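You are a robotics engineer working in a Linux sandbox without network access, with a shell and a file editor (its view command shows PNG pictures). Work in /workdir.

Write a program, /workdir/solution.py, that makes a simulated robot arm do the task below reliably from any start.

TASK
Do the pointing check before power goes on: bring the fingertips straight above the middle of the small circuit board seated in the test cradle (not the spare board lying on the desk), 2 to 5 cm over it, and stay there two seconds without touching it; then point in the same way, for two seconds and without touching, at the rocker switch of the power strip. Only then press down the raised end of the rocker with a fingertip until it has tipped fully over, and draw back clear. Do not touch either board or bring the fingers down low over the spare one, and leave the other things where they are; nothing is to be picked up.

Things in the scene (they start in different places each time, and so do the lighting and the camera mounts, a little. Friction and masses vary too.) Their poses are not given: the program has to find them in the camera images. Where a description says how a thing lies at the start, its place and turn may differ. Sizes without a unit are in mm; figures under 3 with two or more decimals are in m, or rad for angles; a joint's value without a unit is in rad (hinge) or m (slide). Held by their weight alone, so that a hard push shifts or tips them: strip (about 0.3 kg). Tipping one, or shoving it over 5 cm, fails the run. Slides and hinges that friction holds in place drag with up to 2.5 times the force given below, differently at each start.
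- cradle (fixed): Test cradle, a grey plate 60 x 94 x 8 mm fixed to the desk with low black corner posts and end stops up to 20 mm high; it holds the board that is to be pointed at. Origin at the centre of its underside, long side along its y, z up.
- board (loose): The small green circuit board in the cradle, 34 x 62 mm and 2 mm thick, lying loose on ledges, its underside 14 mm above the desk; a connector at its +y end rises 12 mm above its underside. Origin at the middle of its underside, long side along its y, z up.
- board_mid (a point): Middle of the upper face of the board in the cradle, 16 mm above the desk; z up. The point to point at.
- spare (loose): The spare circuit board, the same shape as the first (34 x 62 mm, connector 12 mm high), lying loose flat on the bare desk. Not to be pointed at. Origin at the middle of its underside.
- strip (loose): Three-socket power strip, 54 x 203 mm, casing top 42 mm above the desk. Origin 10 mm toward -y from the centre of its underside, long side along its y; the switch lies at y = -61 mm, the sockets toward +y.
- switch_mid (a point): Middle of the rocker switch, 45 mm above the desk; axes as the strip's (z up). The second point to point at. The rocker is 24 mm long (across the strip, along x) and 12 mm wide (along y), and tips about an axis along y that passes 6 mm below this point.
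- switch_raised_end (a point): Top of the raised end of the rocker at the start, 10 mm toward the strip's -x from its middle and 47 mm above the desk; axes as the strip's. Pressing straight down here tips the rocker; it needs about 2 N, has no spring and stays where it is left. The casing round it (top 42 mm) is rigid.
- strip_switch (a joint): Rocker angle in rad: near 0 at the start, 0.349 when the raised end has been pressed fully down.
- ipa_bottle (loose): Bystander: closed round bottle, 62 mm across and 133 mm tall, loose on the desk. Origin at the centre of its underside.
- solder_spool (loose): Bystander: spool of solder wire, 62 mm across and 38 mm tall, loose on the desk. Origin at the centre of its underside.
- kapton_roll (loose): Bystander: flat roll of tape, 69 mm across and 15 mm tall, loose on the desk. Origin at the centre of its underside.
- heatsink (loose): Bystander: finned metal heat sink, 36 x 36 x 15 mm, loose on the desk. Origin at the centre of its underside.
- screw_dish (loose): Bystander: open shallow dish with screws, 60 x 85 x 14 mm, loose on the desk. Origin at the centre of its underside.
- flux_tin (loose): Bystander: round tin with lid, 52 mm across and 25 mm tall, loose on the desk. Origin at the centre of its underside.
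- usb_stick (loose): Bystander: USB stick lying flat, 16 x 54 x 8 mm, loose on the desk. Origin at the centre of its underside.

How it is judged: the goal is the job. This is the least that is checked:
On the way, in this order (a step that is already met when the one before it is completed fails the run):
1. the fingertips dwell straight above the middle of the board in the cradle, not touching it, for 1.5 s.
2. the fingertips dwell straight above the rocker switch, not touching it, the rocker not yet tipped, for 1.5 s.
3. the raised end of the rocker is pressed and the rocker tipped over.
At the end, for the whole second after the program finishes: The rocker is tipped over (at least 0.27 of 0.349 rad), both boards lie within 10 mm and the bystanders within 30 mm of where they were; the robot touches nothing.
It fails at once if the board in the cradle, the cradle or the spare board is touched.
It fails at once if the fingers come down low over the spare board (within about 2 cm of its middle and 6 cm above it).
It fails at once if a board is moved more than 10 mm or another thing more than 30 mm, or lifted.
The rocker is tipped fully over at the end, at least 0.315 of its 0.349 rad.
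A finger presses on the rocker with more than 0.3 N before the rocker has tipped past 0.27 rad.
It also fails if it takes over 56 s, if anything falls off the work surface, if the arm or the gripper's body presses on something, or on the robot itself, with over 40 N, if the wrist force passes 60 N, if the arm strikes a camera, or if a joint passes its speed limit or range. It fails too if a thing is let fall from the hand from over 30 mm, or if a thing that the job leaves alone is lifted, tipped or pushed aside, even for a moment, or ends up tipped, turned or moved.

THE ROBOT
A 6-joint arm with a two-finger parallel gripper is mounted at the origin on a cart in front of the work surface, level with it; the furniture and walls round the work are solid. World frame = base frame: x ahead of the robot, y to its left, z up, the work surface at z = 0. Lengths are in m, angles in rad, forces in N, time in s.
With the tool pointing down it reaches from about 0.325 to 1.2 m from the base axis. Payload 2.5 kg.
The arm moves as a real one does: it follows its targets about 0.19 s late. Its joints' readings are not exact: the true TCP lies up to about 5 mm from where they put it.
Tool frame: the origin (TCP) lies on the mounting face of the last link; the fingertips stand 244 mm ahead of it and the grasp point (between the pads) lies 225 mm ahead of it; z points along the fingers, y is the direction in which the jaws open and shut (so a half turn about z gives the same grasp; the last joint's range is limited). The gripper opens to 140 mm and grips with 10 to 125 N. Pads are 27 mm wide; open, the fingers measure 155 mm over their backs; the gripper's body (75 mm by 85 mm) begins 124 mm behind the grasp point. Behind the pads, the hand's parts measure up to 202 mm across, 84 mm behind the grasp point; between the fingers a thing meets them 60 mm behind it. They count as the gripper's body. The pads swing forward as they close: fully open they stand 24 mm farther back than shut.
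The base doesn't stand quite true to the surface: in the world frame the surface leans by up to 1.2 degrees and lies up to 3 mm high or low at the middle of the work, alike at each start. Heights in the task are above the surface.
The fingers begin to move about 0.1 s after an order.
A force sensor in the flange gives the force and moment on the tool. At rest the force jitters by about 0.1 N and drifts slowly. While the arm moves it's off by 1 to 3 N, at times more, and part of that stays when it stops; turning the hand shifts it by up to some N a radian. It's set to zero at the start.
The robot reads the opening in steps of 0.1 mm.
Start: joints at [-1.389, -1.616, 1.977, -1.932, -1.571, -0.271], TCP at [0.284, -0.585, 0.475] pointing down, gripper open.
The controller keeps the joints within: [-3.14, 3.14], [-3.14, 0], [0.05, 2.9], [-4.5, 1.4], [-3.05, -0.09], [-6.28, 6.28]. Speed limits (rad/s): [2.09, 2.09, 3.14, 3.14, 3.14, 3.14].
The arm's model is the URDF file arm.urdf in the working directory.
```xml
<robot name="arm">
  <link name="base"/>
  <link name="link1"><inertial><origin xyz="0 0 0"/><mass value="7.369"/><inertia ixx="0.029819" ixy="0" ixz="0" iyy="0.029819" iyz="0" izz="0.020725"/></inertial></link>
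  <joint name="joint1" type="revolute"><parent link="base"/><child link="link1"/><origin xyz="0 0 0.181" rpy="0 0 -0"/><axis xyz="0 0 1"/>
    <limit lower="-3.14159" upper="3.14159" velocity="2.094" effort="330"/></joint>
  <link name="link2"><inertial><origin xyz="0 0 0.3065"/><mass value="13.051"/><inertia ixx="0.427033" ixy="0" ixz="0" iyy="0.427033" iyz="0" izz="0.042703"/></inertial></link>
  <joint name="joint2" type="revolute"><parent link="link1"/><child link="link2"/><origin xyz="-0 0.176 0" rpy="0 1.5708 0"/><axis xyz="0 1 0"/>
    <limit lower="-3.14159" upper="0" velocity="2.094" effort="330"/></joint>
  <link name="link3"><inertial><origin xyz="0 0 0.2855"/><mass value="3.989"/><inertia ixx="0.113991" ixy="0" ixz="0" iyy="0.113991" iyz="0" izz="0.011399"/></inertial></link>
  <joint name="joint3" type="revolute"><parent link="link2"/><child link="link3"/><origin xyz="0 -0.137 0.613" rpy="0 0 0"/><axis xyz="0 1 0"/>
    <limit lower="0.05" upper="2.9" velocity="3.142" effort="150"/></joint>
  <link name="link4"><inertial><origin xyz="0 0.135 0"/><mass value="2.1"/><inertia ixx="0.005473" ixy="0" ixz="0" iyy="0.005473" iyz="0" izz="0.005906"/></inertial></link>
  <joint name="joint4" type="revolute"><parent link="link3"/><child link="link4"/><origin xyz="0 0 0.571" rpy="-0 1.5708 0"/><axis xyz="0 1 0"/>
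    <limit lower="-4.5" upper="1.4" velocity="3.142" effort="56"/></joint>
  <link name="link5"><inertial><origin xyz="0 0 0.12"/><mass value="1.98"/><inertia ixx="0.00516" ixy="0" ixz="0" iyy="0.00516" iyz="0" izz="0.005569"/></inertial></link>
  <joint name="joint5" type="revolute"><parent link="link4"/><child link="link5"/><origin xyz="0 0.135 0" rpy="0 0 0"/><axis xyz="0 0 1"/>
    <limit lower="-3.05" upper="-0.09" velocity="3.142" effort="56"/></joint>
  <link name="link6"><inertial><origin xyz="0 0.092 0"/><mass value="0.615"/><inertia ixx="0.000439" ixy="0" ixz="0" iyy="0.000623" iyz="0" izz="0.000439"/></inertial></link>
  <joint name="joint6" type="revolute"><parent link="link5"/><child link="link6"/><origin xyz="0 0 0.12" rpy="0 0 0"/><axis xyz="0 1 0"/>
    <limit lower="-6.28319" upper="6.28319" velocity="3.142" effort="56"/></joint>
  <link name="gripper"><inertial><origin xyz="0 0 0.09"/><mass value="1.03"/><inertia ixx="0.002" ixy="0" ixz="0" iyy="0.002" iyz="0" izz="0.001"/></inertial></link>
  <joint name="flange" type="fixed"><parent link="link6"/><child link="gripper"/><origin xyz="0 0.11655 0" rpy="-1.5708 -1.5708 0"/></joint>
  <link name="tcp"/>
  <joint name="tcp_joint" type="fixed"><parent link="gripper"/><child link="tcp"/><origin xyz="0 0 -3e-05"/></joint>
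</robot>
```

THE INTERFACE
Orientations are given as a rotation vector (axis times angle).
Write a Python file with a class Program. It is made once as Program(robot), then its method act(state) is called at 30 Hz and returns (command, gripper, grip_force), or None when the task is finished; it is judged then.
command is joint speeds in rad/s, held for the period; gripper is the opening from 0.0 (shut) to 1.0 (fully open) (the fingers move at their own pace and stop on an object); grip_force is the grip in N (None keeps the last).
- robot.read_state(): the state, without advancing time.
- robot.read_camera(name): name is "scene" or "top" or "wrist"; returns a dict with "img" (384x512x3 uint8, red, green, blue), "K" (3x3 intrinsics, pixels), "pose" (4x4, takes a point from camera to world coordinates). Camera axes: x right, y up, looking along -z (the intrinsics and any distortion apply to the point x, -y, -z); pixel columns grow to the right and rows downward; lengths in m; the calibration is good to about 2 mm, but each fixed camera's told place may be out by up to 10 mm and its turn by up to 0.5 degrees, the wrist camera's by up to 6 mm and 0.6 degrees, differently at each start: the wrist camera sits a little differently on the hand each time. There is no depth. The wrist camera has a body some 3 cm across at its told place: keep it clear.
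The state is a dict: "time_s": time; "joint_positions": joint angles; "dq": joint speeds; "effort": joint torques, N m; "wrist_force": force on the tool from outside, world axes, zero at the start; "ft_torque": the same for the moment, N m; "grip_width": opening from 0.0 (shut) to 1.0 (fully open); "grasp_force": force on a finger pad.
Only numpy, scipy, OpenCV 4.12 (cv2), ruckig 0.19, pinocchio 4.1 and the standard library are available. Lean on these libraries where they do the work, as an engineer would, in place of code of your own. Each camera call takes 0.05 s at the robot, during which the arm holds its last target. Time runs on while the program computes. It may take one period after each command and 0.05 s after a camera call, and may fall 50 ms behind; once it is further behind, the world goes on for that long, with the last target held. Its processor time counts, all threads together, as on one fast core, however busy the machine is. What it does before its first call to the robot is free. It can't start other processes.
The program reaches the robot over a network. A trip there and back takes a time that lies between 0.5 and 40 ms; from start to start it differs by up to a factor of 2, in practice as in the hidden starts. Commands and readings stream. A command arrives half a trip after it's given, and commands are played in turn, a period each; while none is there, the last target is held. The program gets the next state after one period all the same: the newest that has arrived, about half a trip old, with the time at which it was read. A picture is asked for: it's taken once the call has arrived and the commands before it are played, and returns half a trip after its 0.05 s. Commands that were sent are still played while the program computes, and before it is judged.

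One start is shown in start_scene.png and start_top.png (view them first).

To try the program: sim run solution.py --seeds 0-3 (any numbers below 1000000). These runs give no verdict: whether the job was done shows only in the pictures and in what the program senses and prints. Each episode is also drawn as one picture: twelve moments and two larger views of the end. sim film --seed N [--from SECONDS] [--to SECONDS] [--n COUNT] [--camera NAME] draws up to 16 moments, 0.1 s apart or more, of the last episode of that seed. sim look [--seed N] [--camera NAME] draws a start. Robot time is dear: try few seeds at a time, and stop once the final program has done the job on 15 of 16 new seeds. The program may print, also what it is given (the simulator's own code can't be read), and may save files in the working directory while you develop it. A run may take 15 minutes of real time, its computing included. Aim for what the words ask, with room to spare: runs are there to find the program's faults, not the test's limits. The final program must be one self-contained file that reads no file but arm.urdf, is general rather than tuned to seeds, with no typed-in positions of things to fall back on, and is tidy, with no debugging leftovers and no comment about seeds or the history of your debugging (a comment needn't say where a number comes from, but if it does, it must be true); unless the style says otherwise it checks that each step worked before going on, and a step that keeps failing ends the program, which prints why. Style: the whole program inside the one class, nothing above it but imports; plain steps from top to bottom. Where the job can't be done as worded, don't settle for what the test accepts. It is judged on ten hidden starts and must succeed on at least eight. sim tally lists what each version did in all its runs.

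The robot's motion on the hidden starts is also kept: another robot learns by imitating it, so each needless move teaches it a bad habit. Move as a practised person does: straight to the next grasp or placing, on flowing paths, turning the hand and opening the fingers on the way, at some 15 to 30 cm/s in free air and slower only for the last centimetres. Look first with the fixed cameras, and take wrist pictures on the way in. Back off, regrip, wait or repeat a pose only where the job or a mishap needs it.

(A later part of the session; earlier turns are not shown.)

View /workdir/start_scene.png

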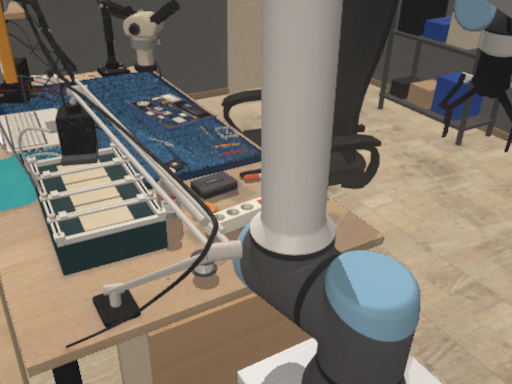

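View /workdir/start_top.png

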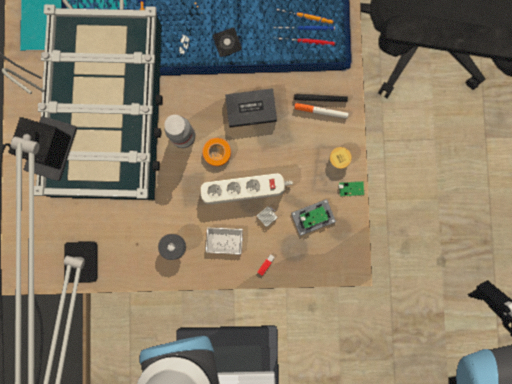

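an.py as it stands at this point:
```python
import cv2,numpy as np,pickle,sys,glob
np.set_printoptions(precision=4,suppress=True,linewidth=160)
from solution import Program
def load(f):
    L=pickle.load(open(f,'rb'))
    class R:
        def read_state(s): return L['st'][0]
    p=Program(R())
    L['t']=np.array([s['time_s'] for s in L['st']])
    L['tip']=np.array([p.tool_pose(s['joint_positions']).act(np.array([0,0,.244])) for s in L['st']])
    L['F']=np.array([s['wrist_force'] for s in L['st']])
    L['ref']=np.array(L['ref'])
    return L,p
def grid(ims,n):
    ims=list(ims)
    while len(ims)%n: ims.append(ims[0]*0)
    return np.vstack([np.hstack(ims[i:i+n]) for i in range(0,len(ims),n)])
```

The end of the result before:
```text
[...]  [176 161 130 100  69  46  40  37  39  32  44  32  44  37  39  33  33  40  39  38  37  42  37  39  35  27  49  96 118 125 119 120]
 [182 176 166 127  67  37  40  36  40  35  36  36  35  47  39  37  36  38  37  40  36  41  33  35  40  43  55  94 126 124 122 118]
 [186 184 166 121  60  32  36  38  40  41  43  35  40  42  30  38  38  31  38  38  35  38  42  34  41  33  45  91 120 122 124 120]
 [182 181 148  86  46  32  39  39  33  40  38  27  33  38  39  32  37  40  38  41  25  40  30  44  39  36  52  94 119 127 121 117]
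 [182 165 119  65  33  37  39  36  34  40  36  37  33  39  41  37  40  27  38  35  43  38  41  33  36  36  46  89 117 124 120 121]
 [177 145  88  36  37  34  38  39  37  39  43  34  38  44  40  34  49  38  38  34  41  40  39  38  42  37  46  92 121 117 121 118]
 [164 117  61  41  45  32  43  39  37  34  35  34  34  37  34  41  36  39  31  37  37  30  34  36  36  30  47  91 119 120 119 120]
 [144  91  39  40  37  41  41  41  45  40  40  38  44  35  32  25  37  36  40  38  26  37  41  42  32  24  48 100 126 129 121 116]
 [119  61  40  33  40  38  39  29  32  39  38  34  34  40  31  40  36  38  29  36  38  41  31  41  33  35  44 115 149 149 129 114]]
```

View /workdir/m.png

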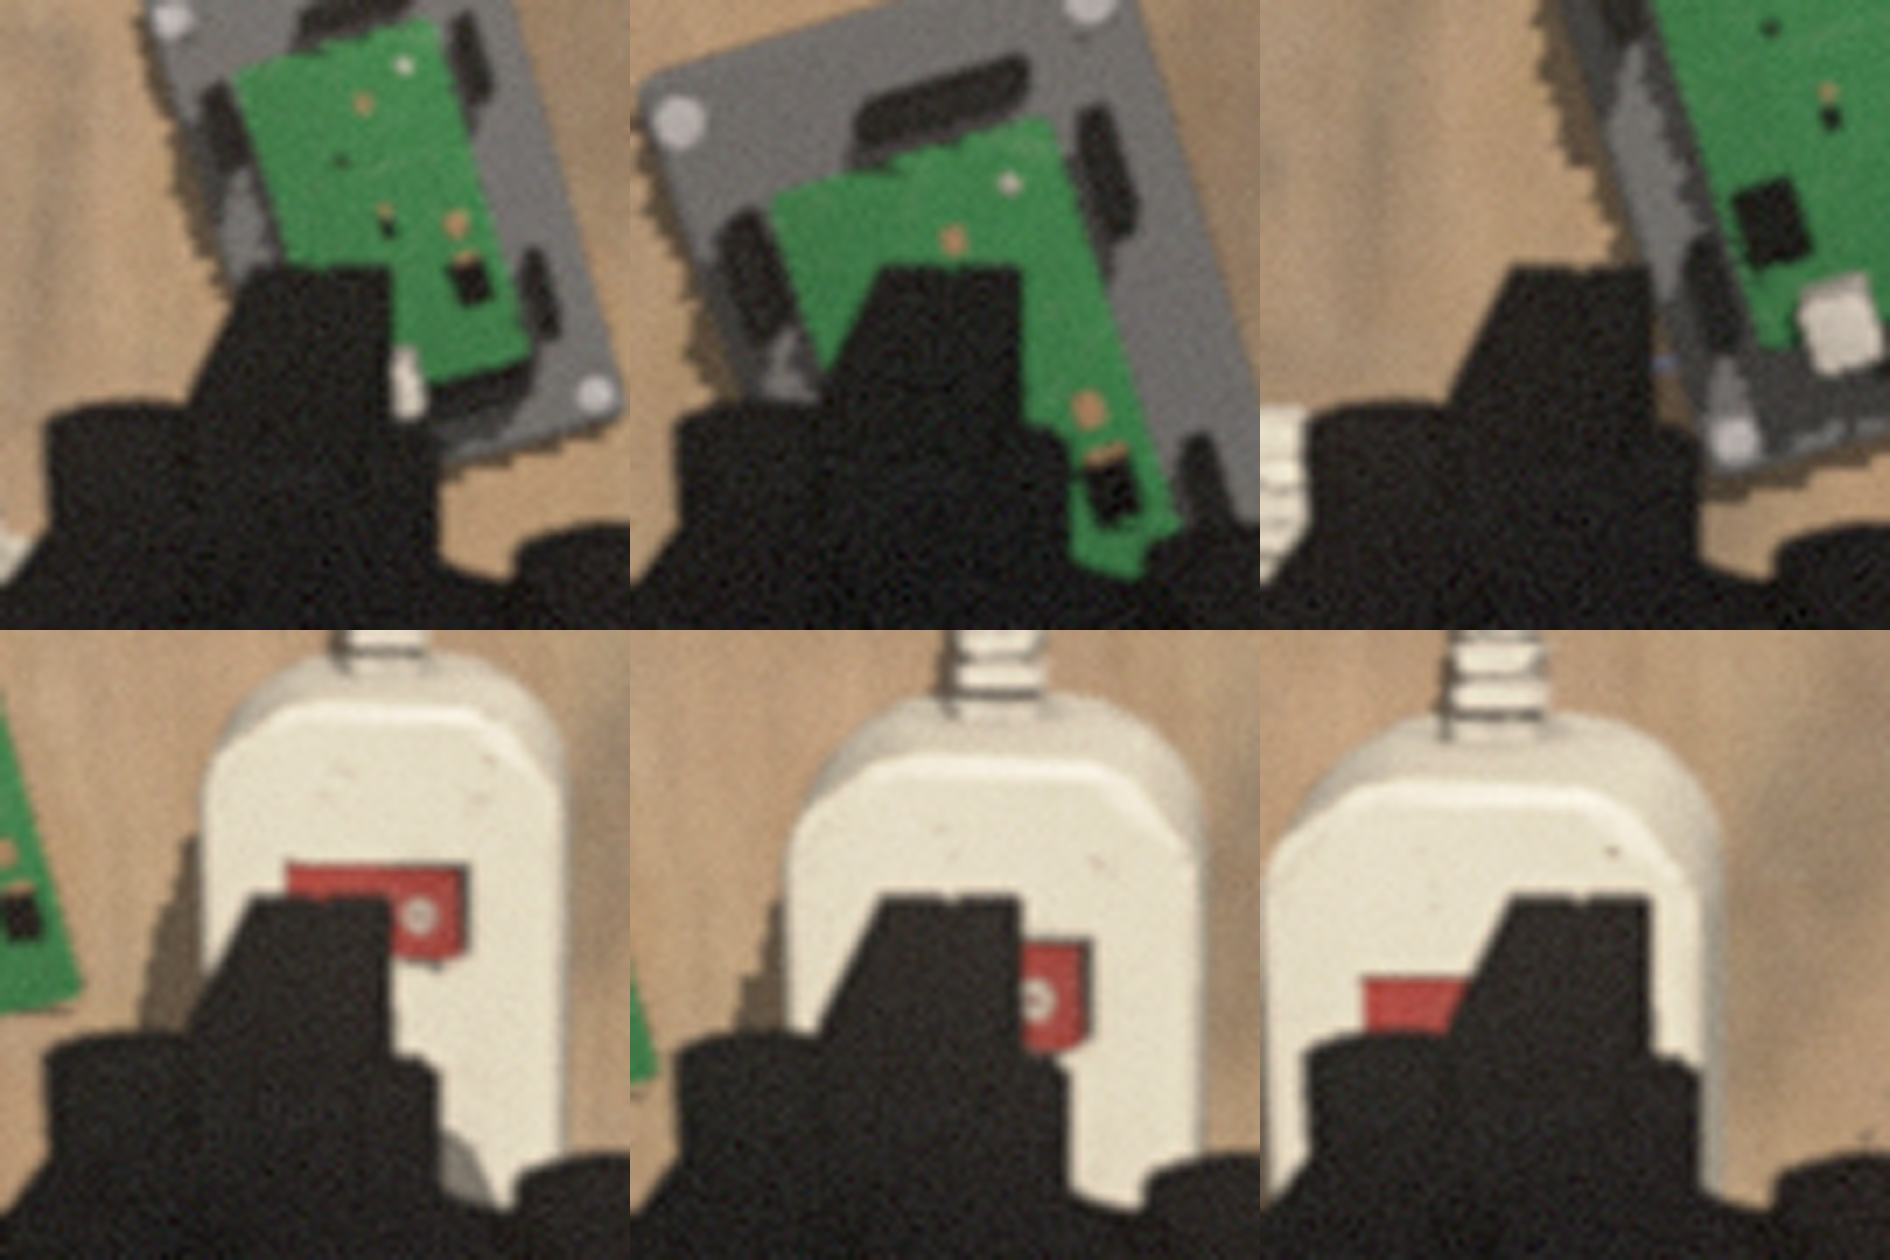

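```bash
cd /workdir; cat > solution.py <<'E'
import cv2
import numpy as np
import pinocchio as pin
import ruckig


class Program:
    DT = 1 / 30
    TIP_AHEAD = 0.244
    PAD_WIDTH, PAD_THICKNESS = 0.027, 0.0073
    BOARD_SIZE, BOARD_TOP = (0.034, 0.062), 0.016
    CRADLE_SIZE = (0.060, 0.094)
    STRIP_SIZE = (0.054, 0.203)
    SWITCH_TO_STRIP_MIDDLE = 0.071
    ROCKER_SIZE, ROCKER_TOP = (0.024, 0.012), 0.045
    GAP = 0.035

    def __init__(self, robot):
        cv2.setNumThreads(1)
        self.model = pin.buildModelFromUrdf("arm.urdf")
        self.data = self.model.createData()
        self.tcp = self.model.getFrameId("tcp")
        self.robot = robot
        self.state = robot.read_state()
        self.q = np.array(self.state["joint_positions"], float)
        tool = self.tool_pose(self.q)
        self.otg = ruckig.Ruckig(4, self.DT)
        self.plan, self.out = ruckig.InputParameter(4), ruckig.OutputParameter(4)
        self.goal = np.append(self.fingertips(), np.arctan2(tool.rotation[1, 0], tool.rotation[0, 0]))
        self.plan.current_position = self.goal.tolist()
        self.plan.max_velocity = [0.22, 0.22, 0.2, 1.0]
        self.plan.max_acceleration = [0.7, 0.7, 0.7, 2.5]
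        self.plan.max_jerk = [5.0, 5.0, 5.0, 20.0]
        S = ruckig.Synchronization
        self.plan.per_dof_synchronization = [S.Time, S.Time, S.No, S.Time]
        self.steps = self.job()

    def act(self, state):
        self.state = state
        try:
            next(self.steps)
        except StopIteration:
            return None
        self.plan.target_position = self.goal.tolist()
        self.otg.update(self.plan, self.out)
        self.out.pass_to_input(self.plan)
        q = self.solve_ik(np.array(self.out.new_position))
        speeds, self.q = (q - self.q) / self.DT, q
        return speeds, 0.0, 40.0

    def job(self):
        top = self.robot.read_camera("top")
        board, board_yaw = self.find_board(top)
        switch, strip_yaw = self.find_switch(top)
        self.mount = np.linalg.inv(self.tool_pose(self.q).homogeneous) @ self.robot.read_camera("wrist")["pose"]
        print(board, board_yaw, switch, strip_yaw)
        yaw = strip_yaw + np.pi / 2
        yaw += np.pi * np.round((self.goal[3] - yaw) / np.pi)
        self.goal = np.array([*board[:2], 0.17, yaw])
        while np.linalg.norm(self.fingertips()[:2] - board[:2]) > 0.06: yield
        self.goal[2] = board[2] + self.GAP
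        while np.linalg.norm(self.fingertips()[:2] - board[:2]) > 0.015: yield
        b, sc = self.refine(self.wrist_view(), 0, board, board_yaw, self.BOARD_SIZE); print(b, sc)
        switch += b - board
        board = b
        self.goal[:2] = b[:2]
        for _ in range(40): yield
        print(self.refine(self.wrist_view(), 0, board, board_yaw, self.BOARD_SIZE))
        self.goal[:3] = [*switch[:2], 0.14]
        while np.linalg.norm(self.fingertips()[:2] - switch[:2]) > 0.02: yield
        self.goal[2] = switch[2] + self.GAP
        while np.linalg.norm(self.fingertips()[:2] - switch[:2]) > 0.004: yield
        switch, sc = self.refine(self.wrist_view(), 1, switch, strip_yaw, self.ROCKER_SIZE); print(switch, sc)
        self.goal[:2] = switch[:2]
        for _ in range(40): yield
        print(self.refine(self.wrist_view(), 1, switch, strip_yaw, self.ROCKER_SIZE))
        self.goal[:3] = switch + [-0.0142*np.cos(strip_yaw), -0.0142*np.sin(strip_yaw), 0.014]
        for _ in range(30): yield
        print(self.refine(self.wrist_view(), 1, switch, strip_yaw, self.ROCKER_SIZE))
        f = []
        for _ in range(8):
            f.append(self.state["wrist_force"][2]); yield
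        f0 = np.mean(f)
        while self.state["wrist_force"][2] - f0 < 12 and self.goal[2] > 0.03:
            self.goal[2] -= 0.004 * self.DT
            yield
        for _ in range(15): yield
        self.robot.read_camera("wrist")
        self.goal[2] = 0.059
        for _ in range(30): yield
        self.robot.read_camera("wrist")
        self.goal[:3] = switch + [0, 0, self.GAP]
        for _ in range(30): yield
        self.robot.read_camera("wrist")
        self.goal[2] = 0.16
        for _ in range(30): yield
        self.robot.read_camera("wrist")

    def tool_pose(self, q):
        pin.framesForwardKinematics(self.model, self.data, q)
        return self.data.oMf[self.tcp].copy()

    def fingertips(self):
        tool = self.tool_pose(np.asarray(self.state["joint_positions"], float))
        return tool.act(np.array([0, 0, self.TIP_AHEAD]))

    def solve_ik(self, target):
        wanted = pin.SE3(pin.rpy.rpyToMatrix(np.pi, 0, target[3]), target[:3] + [0, 0, self.TIP_AHEAD])
        q = self.q.copy()
        for _ in range(3):
            error = pin.log6(self.tool_pose(q).actInv(wanted)).vector
            q += np.linalg.solve(pin.computeFrameJacobian(self.model, self.data, q, self.tcp), error)
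        return q

    # ------------------------------------------------------------ vision
    @staticmethod
    def projection(view):
        return view["K"] @ np.diag([1, -1, -1]) @ np.linalg.inv(view["pose"])[:3]

    def on_plane(self, view, pixel, z):
        P = self.projection(view)
        x, y, w = np.linalg.solve(np.c_[P[:, :2], P[:, 2] * z + P[:, 3]], [*pixel, 1])
        return np.array([x / w, y / w, z])

    def plan_view(self, view, image, centre, yaw, size, step):
        n = 2 * np.round(np.array(size) / (2 * step)).astype(int) + 1
        axes = pin.rpy.rpyToMatrix(0, 0, yaw)[:, :2] * step
        grid = np.vstack([np.c_[axes, centre - axes @ (n // 2)], [0, 0, 1]])
        return cv2.warpPerspective(image, self.projection(view) @ grid, tuple(n.tolist()),
                                   flags=cv2.INTER_LINEAR | cv2.WARP_INVERSE_MAP)

    @staticmethod
    def colours(view):
        r, g, b = cv2.split(view["img"].astype(np.float32) + 4)
        return (g - np.maximum(r, b)) / g, (r - 2 * g + np.minimum(g, b)) / r, np.minimum(b / r, 1)

    def blobs(self, view, mask, z):
        for contour in cv2.findContours(mask.astype(np.uint8), cv2.RETR_LIST, cv2.CHAIN_APPROX_SIMPLE)[0]:
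            if cv2.contourArea(contour) < 8:
                continue
            a, b, c, d = (self.on_plane(view, p, z) for p in cv2.boxPoints(cv2.minAreaRect(contour)))
            short, long = sorted((b - a, c - b), key=np.linalg.norm)
            yield (a + c) / 2, np.arctan2(long[1], long[0]) - np.pi / 2, np.linalg.norm([short, long], axis=1)

    def find_board(self, top):
        green, _, pale = self.colours(top)
        found = []
        for centre, yaw, size in self.blobs(top, green > 0.2, self.BOARD_TOP):
            if np.abs(size - self.BOARD_SIZE).max() < 0.013:
                plate = self.plan_view(top, pale, centre, yaw, np.subtract(self.CRADLE_SIZE, 0.004), 0.002)
                plate[4:-4, 4:-4] = np.nan
                found.append((np.nanmedian(plate), centre, yaw))
        return max(found, key=lambda f: f[0])[1:]

    def find_switch(self, top):
        _, red, pale = self.colours(top)
        found = []
        for centre, _, size in self.blobs(top, red > 0.22, self.ROCKER_TOP):
            if np.abs(size - sorted(self.ROCKER_SIZE)).max() < 0.010:
                for yaw in np.radians(np.arange(-180, 180, 2)):
                    middle = centre + self.SWITCH_TO_STRIP_MIDDLE * np.array([-np.sin(yaw), np.cos(yaw), 0])
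                    patch = self.plan_view(top, pale, middle, yaw, np.add(self.STRIP_SIZE, 0.016), 0.004)
                    inner = patch[2:-2, 2:-2]
                    found.append((inner.mean() - (patch.sum() - inner.sum()) / (patch.size - inner.size), centre, yaw))
        return max(found, key=lambda f: f[0])[1:]

    def wrist_view(self):
        view = dict(self.robot.read_camera("wrist"))
        w, t, z = self.PAD_WIDTH / 2, self.PAD_THICKNESS, self.TIP_AHEAD
        corners = np.array([[w, -t, z - 0.06, 1], [w, -t, z, 1], [w, t, z, 1], [w, t, z - 0.06, 1]])
        seen = corners @ self.projection({"K": view["K"], "pose": self.mount}).T
        outline, depth = seen[:, :2] / seen[:, 2:], seen[1, 2]
        tip = outline[1:3].mean(axis=0)

        zoom, half, reach = 4, 16, 16
        pads = np.zeros((2 * half * zoom + 1,) * 2, np.uint8)
        cv2.fillConvexPoly(pads, np.round((outline - tip + half) * zoom).astype(np.int32), 1)
        pads = pads.astype(np.float32)
        edges = cv2.GaussianBlur(pads, (0, 0), 1.5 * zoom) - pads
        grid = np.c_[np.eye(2) / zoom, tip - half - reach]
        patch = cv2.warpAffine(view["img"].max(axis=2).astype(np.float32), grid, (2 * (half + reach) * zoom + 1,) * 2,
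                               flags=cv2.INTER_LINEAR | cv2.WARP_INVERSE_MAP)
        match = cv2.matchTemplate(np.sqrt(patch), edges - edges.mean(), cv2.TM_CCORR)
        shift = np.array(cv2.minMaxLoc(match)[3]) / zoom - reach
        print("tip", tip + shift, shift)

        view["pose"] = view["pose"].copy()
        view["pose"][:3, 3] += view["pose"][:3, :2] @ (shift * [-1, 1]) * depth / view["K"][0, 0]
        hidden = np.zeros(view["img"].shape[:2], np.uint8)
        cv2.fillConvexPoly(hidden, np.round(outline + shift).astype(np.int32), 1)
        hidden[int(tip[1] + shift[1]) + half:] = 1
        view["visible"] = 1 - cv2.dilate(hidden, np.ones((3, 3), np.uint8)).astype(np.float32)
        return view

    def refine(self, view, colour, centre, yaw, size, reach=0.03):
        step = 0.0004
        evidence = np.clip((self.colours(view)[colour] - 0.22) / 0.12, -1, 1) * view["visible"]
        box = tuple(int(n) for n in 2 * np.round(np.array(size) / (2 * step)) + 1)
        fits = []
        for turn in yaw + np.radians([-4, -2, 0, 2, 4]):
            patch = self.plan_view(view, evidence, centre, turn, np.add(size, 2 * reach), step)
            score = cv2.blur(patch, box)[box[1] // 2:-(box[1] // 2), box[0] // 2:-(box[0] // 2)]
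            fits.append((score.max(), turn, score))
        best, turn, score = max(fits, key=lambda f: f[0])
        offset = (np.argwhere(score > best - 0.01).mean(axis=0) - np.array(score.shape) // 2)[::-1] * step
        return centre + pin.rpy.rpyToMatrix(0, 0, turn)[:, :2] @ offset, best
E
cat solution.py wrap.py > dev.py; sim run dev.py --seeds 20;  python - <<'E'
from an import *
L,p=load(sorted(glob.glob('d/run*'))[-1])
ims=[cv2.resize(v['img'][160:240,190:270,::-1],None,fx=6,fy=6,interpolation=cv2.INTER_CUBIC) for n,i,v in L['pics'][2:]]
cv2.imwrite('m.png',grid(ims,3))
i0=L['pics'][6][1];i1=L['pics'][8][1]
for i in range(i0,i1,2): print(round(L['t'][i],3),L['ref'][i,:3],L['tip'][i],L['F'][i].round(2))
print(np.sort(L['cpu'])[-8:])
E
```

View /workdir/m.png

```text
seed 20: ran (15.89 s)
  peaks (forces smoothed over 0.04 s; joint_speed as a share of its limit): {'wrist_N': 20.43, 'joint_speed': 0.26}
  printed:
    [ 0.5196952  -0.32007204  0.016     ] -2.8396550893100465 [ 0.59092777 -0.22468918  0.045     ] 0.0
    tip [231.18393887 202.69417073] [1.   2.75]
    [ 0.5195639  -0.30754436  0.016     ] 0.51095
    tip [231.43393887 202.69417073] [1.25 2.75]
    (array([ 0.51934955, -0.30859689,  0.016     ]), np.float32(0.4522048))
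    tip [231.18393887 202.94417073] [1. 3.]
    [ 0.59100776 -0.21757217  0.045     ] 0.6850474
    tip [231.18393887 202.69417073] [1.   2.75]
    (array([ 0.59120066, -0.21777903,  0.045     ]), np.float32(0.18690176))
    tip [231.18393887 202.69417073] [1.   2.75]
    (array([ 0.59098682, -0.2181718 ,  0.045     ]), np.float32(0.26677722))
    saved d/run_921721080.pkl
seed 20 drawn, picture: /workdir/pics/film_3_20.png
1 run
6.608 [ 0.5768 -0.2176  0.059 ] [ 0.5768 -0.2176  0.059 ] [1.75 0.09 1.3 ]
6.725 [ 0.5768 -0.2176  0.059 ] [ 0.5768 -0.2176  0.059 ] [ 1.86 -0.06  0.91]
6.792 [ 0.5768 -0.2176  0.059 ] [ 0.5768 -0.2176  0.059 ] [2.02 0.51 1.13]
6.858 [ 0.5768 -0.2176  0.059 ] [ 0.5768 -0.2176  0.059 ] [2.09 0.09 0.79]
6.925 [ 0.5768 -0.2176  0.059 ] [ 0.5768 -0.2176  0.059 ] [1.77 0.27 1.17]
6.992 [ 0.5768 -0.2176  0.0587] [ 0.5768 -0.2176  0.059 ] [1.8  0.25 0.98]
7.058 [ 0.5768 -0.2176  0.0584] [ 0.5768 -0.2176  0.059 ] [ 2.26 -0.13  1.4 ]
7.125 [ 0.5768 -0.2176  0.0582] [ 0.5768 -0.2176  0.0589] [1.71 0.29 1.04]
7.192 [ 0.5768 -0.2176  0.0579] [ 0.5768 -0.2176  0.0587] [1.63 0.37 1.08]
7.258 [ 0.5768 -0.2176  0.0576] [ 0.5768 -0.2176  0.0585] [1.92 0.08 0.95]
7.325 [ 0.5768 -0.2176  0.0574] [ 0.5768 -0.2176  0.0582] [ 1.58 -0.4   0.67]
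7.392 [ 0.5768 -0.2176  0.0571] [ 0.5768 -0.2176  0.0579] [1.65 0.12 0.68]
7.458 [ 0.5768 -0.2176  0.0568] [ 0.5768 -0.2176  0.0577] [1.67 0.14 0.69]
7.525 [ 0.5768 -0.2176  0.0566] [ 0.5768 -0.2176  0.0574] [1.76 0.22 0.98]
7.592 [ 0.5768 -0.2176  0.0563] [ 0.5768 -0.2176  0.0572] [1.34 0.16 0.29]
7.658 [ 0.5768 -0.2176  0.056 ] [ 0.5768 -0.2176  0.0569] [1.78 0.29 0.41]
7.725 [ 0.5768 -0.2176  0.0558] [ 0.5768 -0.2176  0.0566] [1.46 0.66 0.29]
7.792 [ 0.5768 -0.2176  0.0555] [ 0.5768 -0.2176  0.0564] [1.43 0.71 0.72]
7.858 [ 0.5768 -0.2176  0.0552] [ 0.5768 -0.2176  0.0561] [1.58 0.93 0.59]
7.925 [ 0.5768 -0.2176  0.055 ] [ 0.5768 -0.2176  0.0558] [1.86 0.57 0.22]
7.992 [ 0.5768 -0.2176  0.0547] [ 0.5768 -0.2176  0.0556] [2.23 0.24 0.78]
8.058 [ 0.5768 -0.2176  0.0544] [ 0.5768 -0.2176  0.0553] [1.95 0.92 0.27]
8.125 [ 0.5768 -0.2176  0.0542] [ 0.5768 -0.2176  0.055 ] [1.94 0.65 0.41]
8.192 [ 0.5768 -0.2176  0.0539] [ 0.5768 -0.2176  0.0548] [1.97 0.8  0.73]
8.258 [ 0.5768 -0.2176  0.0536] [ 0.5768 -0.2176  0.0545] [1.14 0.58 0.44]
8.325 [ 0.5768 -0.2176  0.0534] [ 0.5768 -0.2176  0.0542] [1.49 0.93 0.57]
8.392 [ 0.5768 -0.2176  0.0531] [ 0.5768 -0.2176  0.054 ] [1.55 0.82 0.47]
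8.458 [ 0.5768 -0.2176  0.0528] [ 0.5768 -0.2176  0.0537] [1.6  0.1  0.55]
8.525 [ 0.5768 -0.2176  0.0526] [ 0.5768 -0.2176  0.0534] [2.11 0.51 0.55]
8.592 [ 0.5768 -0.2176  0.0523] [ 0.5768 -0.2176  0.0532] [1.49 0.37 0.5 ]
8.658 [ 0.5768 -0.2176  0.052 ] [ 0.5768 -0.2176  0.0529] [1.85 0.43 0.4 ]
8.725 [ 0.5768 -0.2176  0.0518] [ 0.5768 -0.2176  0.0526] [1.3  0.65 0.31]
8.792 [ 0.5768 -0.2176  0.0515] [ 0.5768 -0.2176  0.0524] [1.72 0.24 0.49]
8.858 [ 0.5768 -0.2176  0.0512] [ 0.5768 -0.2176  0.0521] [1.55 0.15 0.67]
8.925 [ 0.5768 -0.2176  0.051 ] [ 0.5768 -0.2176  0.0518] [1.33 0.04 0.57]
8.992 [ 0.5768 -0.2176  0.0507] [ 0.5768 -0.2176  0.0516] [ 1.48 -0.23  0.54]
9.058 [ 0.5768 -0.2176  0.0504] [ 0.5768 -0.2176  0.0513] [ 1.73 -0.34  0.3 ]
9.125 [ 0.5768 -0.2176  0.0502] [ 0.5768 -0.2176  0.051 ] [1.77 0.11 0.28]
9.192 [ 0.5768 -0.2176  0.0499] [ 0.5768 -0.2176  0.0508] [1.53 0.28 0.57]
9.258 [ 0.5768 -0.2176  0.0496] [ 0.5768 -0.2176  0.0505] [1.59 0.11 0.14]
9.325 [ 0.5768 -0.2176  0.0494] [ 0.5768 -0.2176  0.0502] [1.49 0.33 1.  ]
9.392 [ 0.5768 -0.2176  0.0491] [ 0.5768 -0.2176  0.05  ] [1.91 0.34 1.06]
9.458 [ 0.5768 -0.2176  0.0488] [ 0.5768 -0.2176  0.0497] [2.29 0.1  0.92]
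9.525 [ 0.5768 -0.2176  0.0486] [ 0.5768 -0.2176  0.0494] [1.67 0.28 1.14]
9.592 [ 0.5768 -0.2176  0.0483] [ 0.5768 -0.2176  0.0492] [2.3  0.02 1.08]
9.658 [ 0.5768 -0.2176  0.048 ] [ 0.5768 -0.2176  0.0489] [1.71 0.17 0.43]
9.725 [ 0.5768 -0.2176  0.0478] [ 0.5768 -0.2176  0.0486] [2.18 0.18 0.6 ]
9.792 [ 0.5768 -0.2176  0.0475] [ 0.5768 -0.2176  0.0484] [1.35 0.48 2.86]
9.858 [ 0.5768 -0.2176  0.0472] [ 0.5769 -0.2176  0.0482] [1.33 0.32 3.73]
9.925 [ 0.5768 -0.2176  0.047 ] [ 0.5769 -0.2177  0.048 ] [1.   0.16 3.68]
9.992 [ 0.5768 -0.2176  0.0467] [ 0.5769 -0.2177  0.0477] [1.25 0.26 3.64]
10.058 [ 0.5768 -0.2176  0.0464] [ 0.5769 -0.2177  0.0475] [ 1.24 -0.1   3.77]
10.125 [ 0.5768 -0.2176  0.0462] [ 0.5769 -0.2177  0.0472] [ 1.13 -0.2   3.59]
10.192 [ 0.5768 -0.2176  0.0459] [ 0.5769 -0.2177  0.0469] [0.78 0.29 3.43]
10.258 [ 0.5768 -0.2176  0.0456] [ 0.5769 -0.2177  0.0467] [ 1.19 -0.03  3.62]
10.325 [ 0.5768 -0.2176  0.0454] [ 0.5769 -0.2177  0.0464] [0.84 0.2  3.82]
10.392 [ 0.5768 -0.2176  0.0451] [ 0.5769 -0.2177  0.0462] [1.11 0.54 4.57]
10.458 [ 0.5768 -0.2176  0.0448] [ 0.577  -0.2177  0.0459] [0.72 0.42 4.4 ]
10.525 [ 0.5768 -0.2176  0.0446] [ 0.577  -0.2177  0.0456] [0.84 0.13 3.54]
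10.592 [ 0.5768 -0.2176  0.0443] [ 0.577  -0.2177  0.0454] [ 0.81 -0.25  4.05]
10.658 [ 0.5768 -0.2176  0.044 ] [ 0.577  -0.2177  0.0451] [1.05 0.41 3.93]
10.725 [ 0.5768 -0.2176  0.0438] [ 0.577  -0.2178  0.0449] [0.01 0.94 6.74]
10.792 [ 0.5768 -0.2176  0.0435] [ 0.5771 -0.2178  0.0448] [-0.15  1.49  9.82]
10.858 [ 0.5768 -0.2176  0.0432] [ 0.5773 -0.2179  0.0447] [-0.78  1.95 12.6 ]
10.925 [ 0.5768 -0.2176  0.0431] [ 0.5774 -0.218   0.0446] [-1.03  2.75 15.3 ]
10.992 [ 0.5768 -0.2176  0.0431] [ 0.5776 -0.2181  0.0445] [-1.45  2.88 17.44]
11.058 [ 0.5768 -0.2176  0.0431] [ 0.5777 -0.2181  0.0444] [-1.86  3.1  19.19]
11.125 [ 0.5768 -0.2176  0.0431] [ 0.5778 -0.2182  0.0444] [-1.82  2.75 20.17]
11.192 [ 0.5768 -0.2176  0.0431] [ 0.5778 -0.2182  0.0444] [-1.85  3.1  20.55]
11.258 [ 0.5768 -0.2176  0.0431] [ 0.5778 -0.2182  0.0444] [-1.74  3.33 20.61]
11.325 [ 0.5768 -0.2176  0.0431] [ 0.5778 -0.2182  0.0444] [-2.04  3.57 20.73]
11.392 [ 0.5768 -0.2176  0.0432] [ 0.5779 -0.2182  0.0444] [-1.95  3.09 20.55]
11.508 [ 0.5768 -0.2176  0.044 ] [ 0.5779 -0.2182  0.0444] [-1.64  3.59 20.68]
11.575 [ 0.5768 -0.2176  0.0468] [ 0.5778 -0.2182  0.0444] [-1.73  2.77 19.86]
11.642 [ 0.5768 -0.2176  0.0511] [ 0.5777 -0.2181  0.0446] [-0.    1.54 11.87]
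11.708 [ 0.5768 -0.2176  0.0554] [ 0.5772 -0.2179  0.0455] [1.79 0.28 0.02]
11.775 [ 0.5768 -0.2176  0.0582] [ 0.5768 -0.2175  0.0475] [ 1.29  0.58 -0.69]
11.842 [ 0.5768 -0.2176  0.059 ] [ 0.5768 -0.2175  0.0507] [ 1.45  0.4  -0.34]
11.908 [ 0.5768 -0.2176  0.059 ] [ 0.5768 -0.2176  0.054 ] [1.64 0.4  0.51]
11.975 [ 0.5768 -0.2176  0.059 ] [ 0.5769 -0.2176  0.0563] [1.37 0.06 0.59]
12.042 [ 0.5768 -0.2176  0.059 ] [ 0.5769 -0.2176  0.0577] [ 1.44 -0.15 -0.08]
12.108 [ 0.5768 -0.2176  0.059 ] [ 0.5769 -0.2176  0.0584] [ 1.48 -0.08 -0.45]
12.175 [ 0.5768 -0.2176  0.059 ] [ 0.5769 -0.2176  0.0587] [ 1.34 -0.45 -0.17]
12.242 [ 0.5768 -0.2176  0.059 ] [ 0.5768 -0.2176  0.0589] [ 1.48 -0.03 -0.13]
12.308 [ 0.5768 -0.2176  0.059 ] [ 0.5768 -0.2176  0.0589] [ 1.2  -0.36 -0.17]
12.375 [ 0.5768 -0.2176  0.059 ] [ 0.5768 -0.2176  0.059 ] [ 1.23 -0.12  0.03]
[0.0023 0.0031 0.0123 0.0125 0.0157 0.0185 0.0221 0.0225]
```

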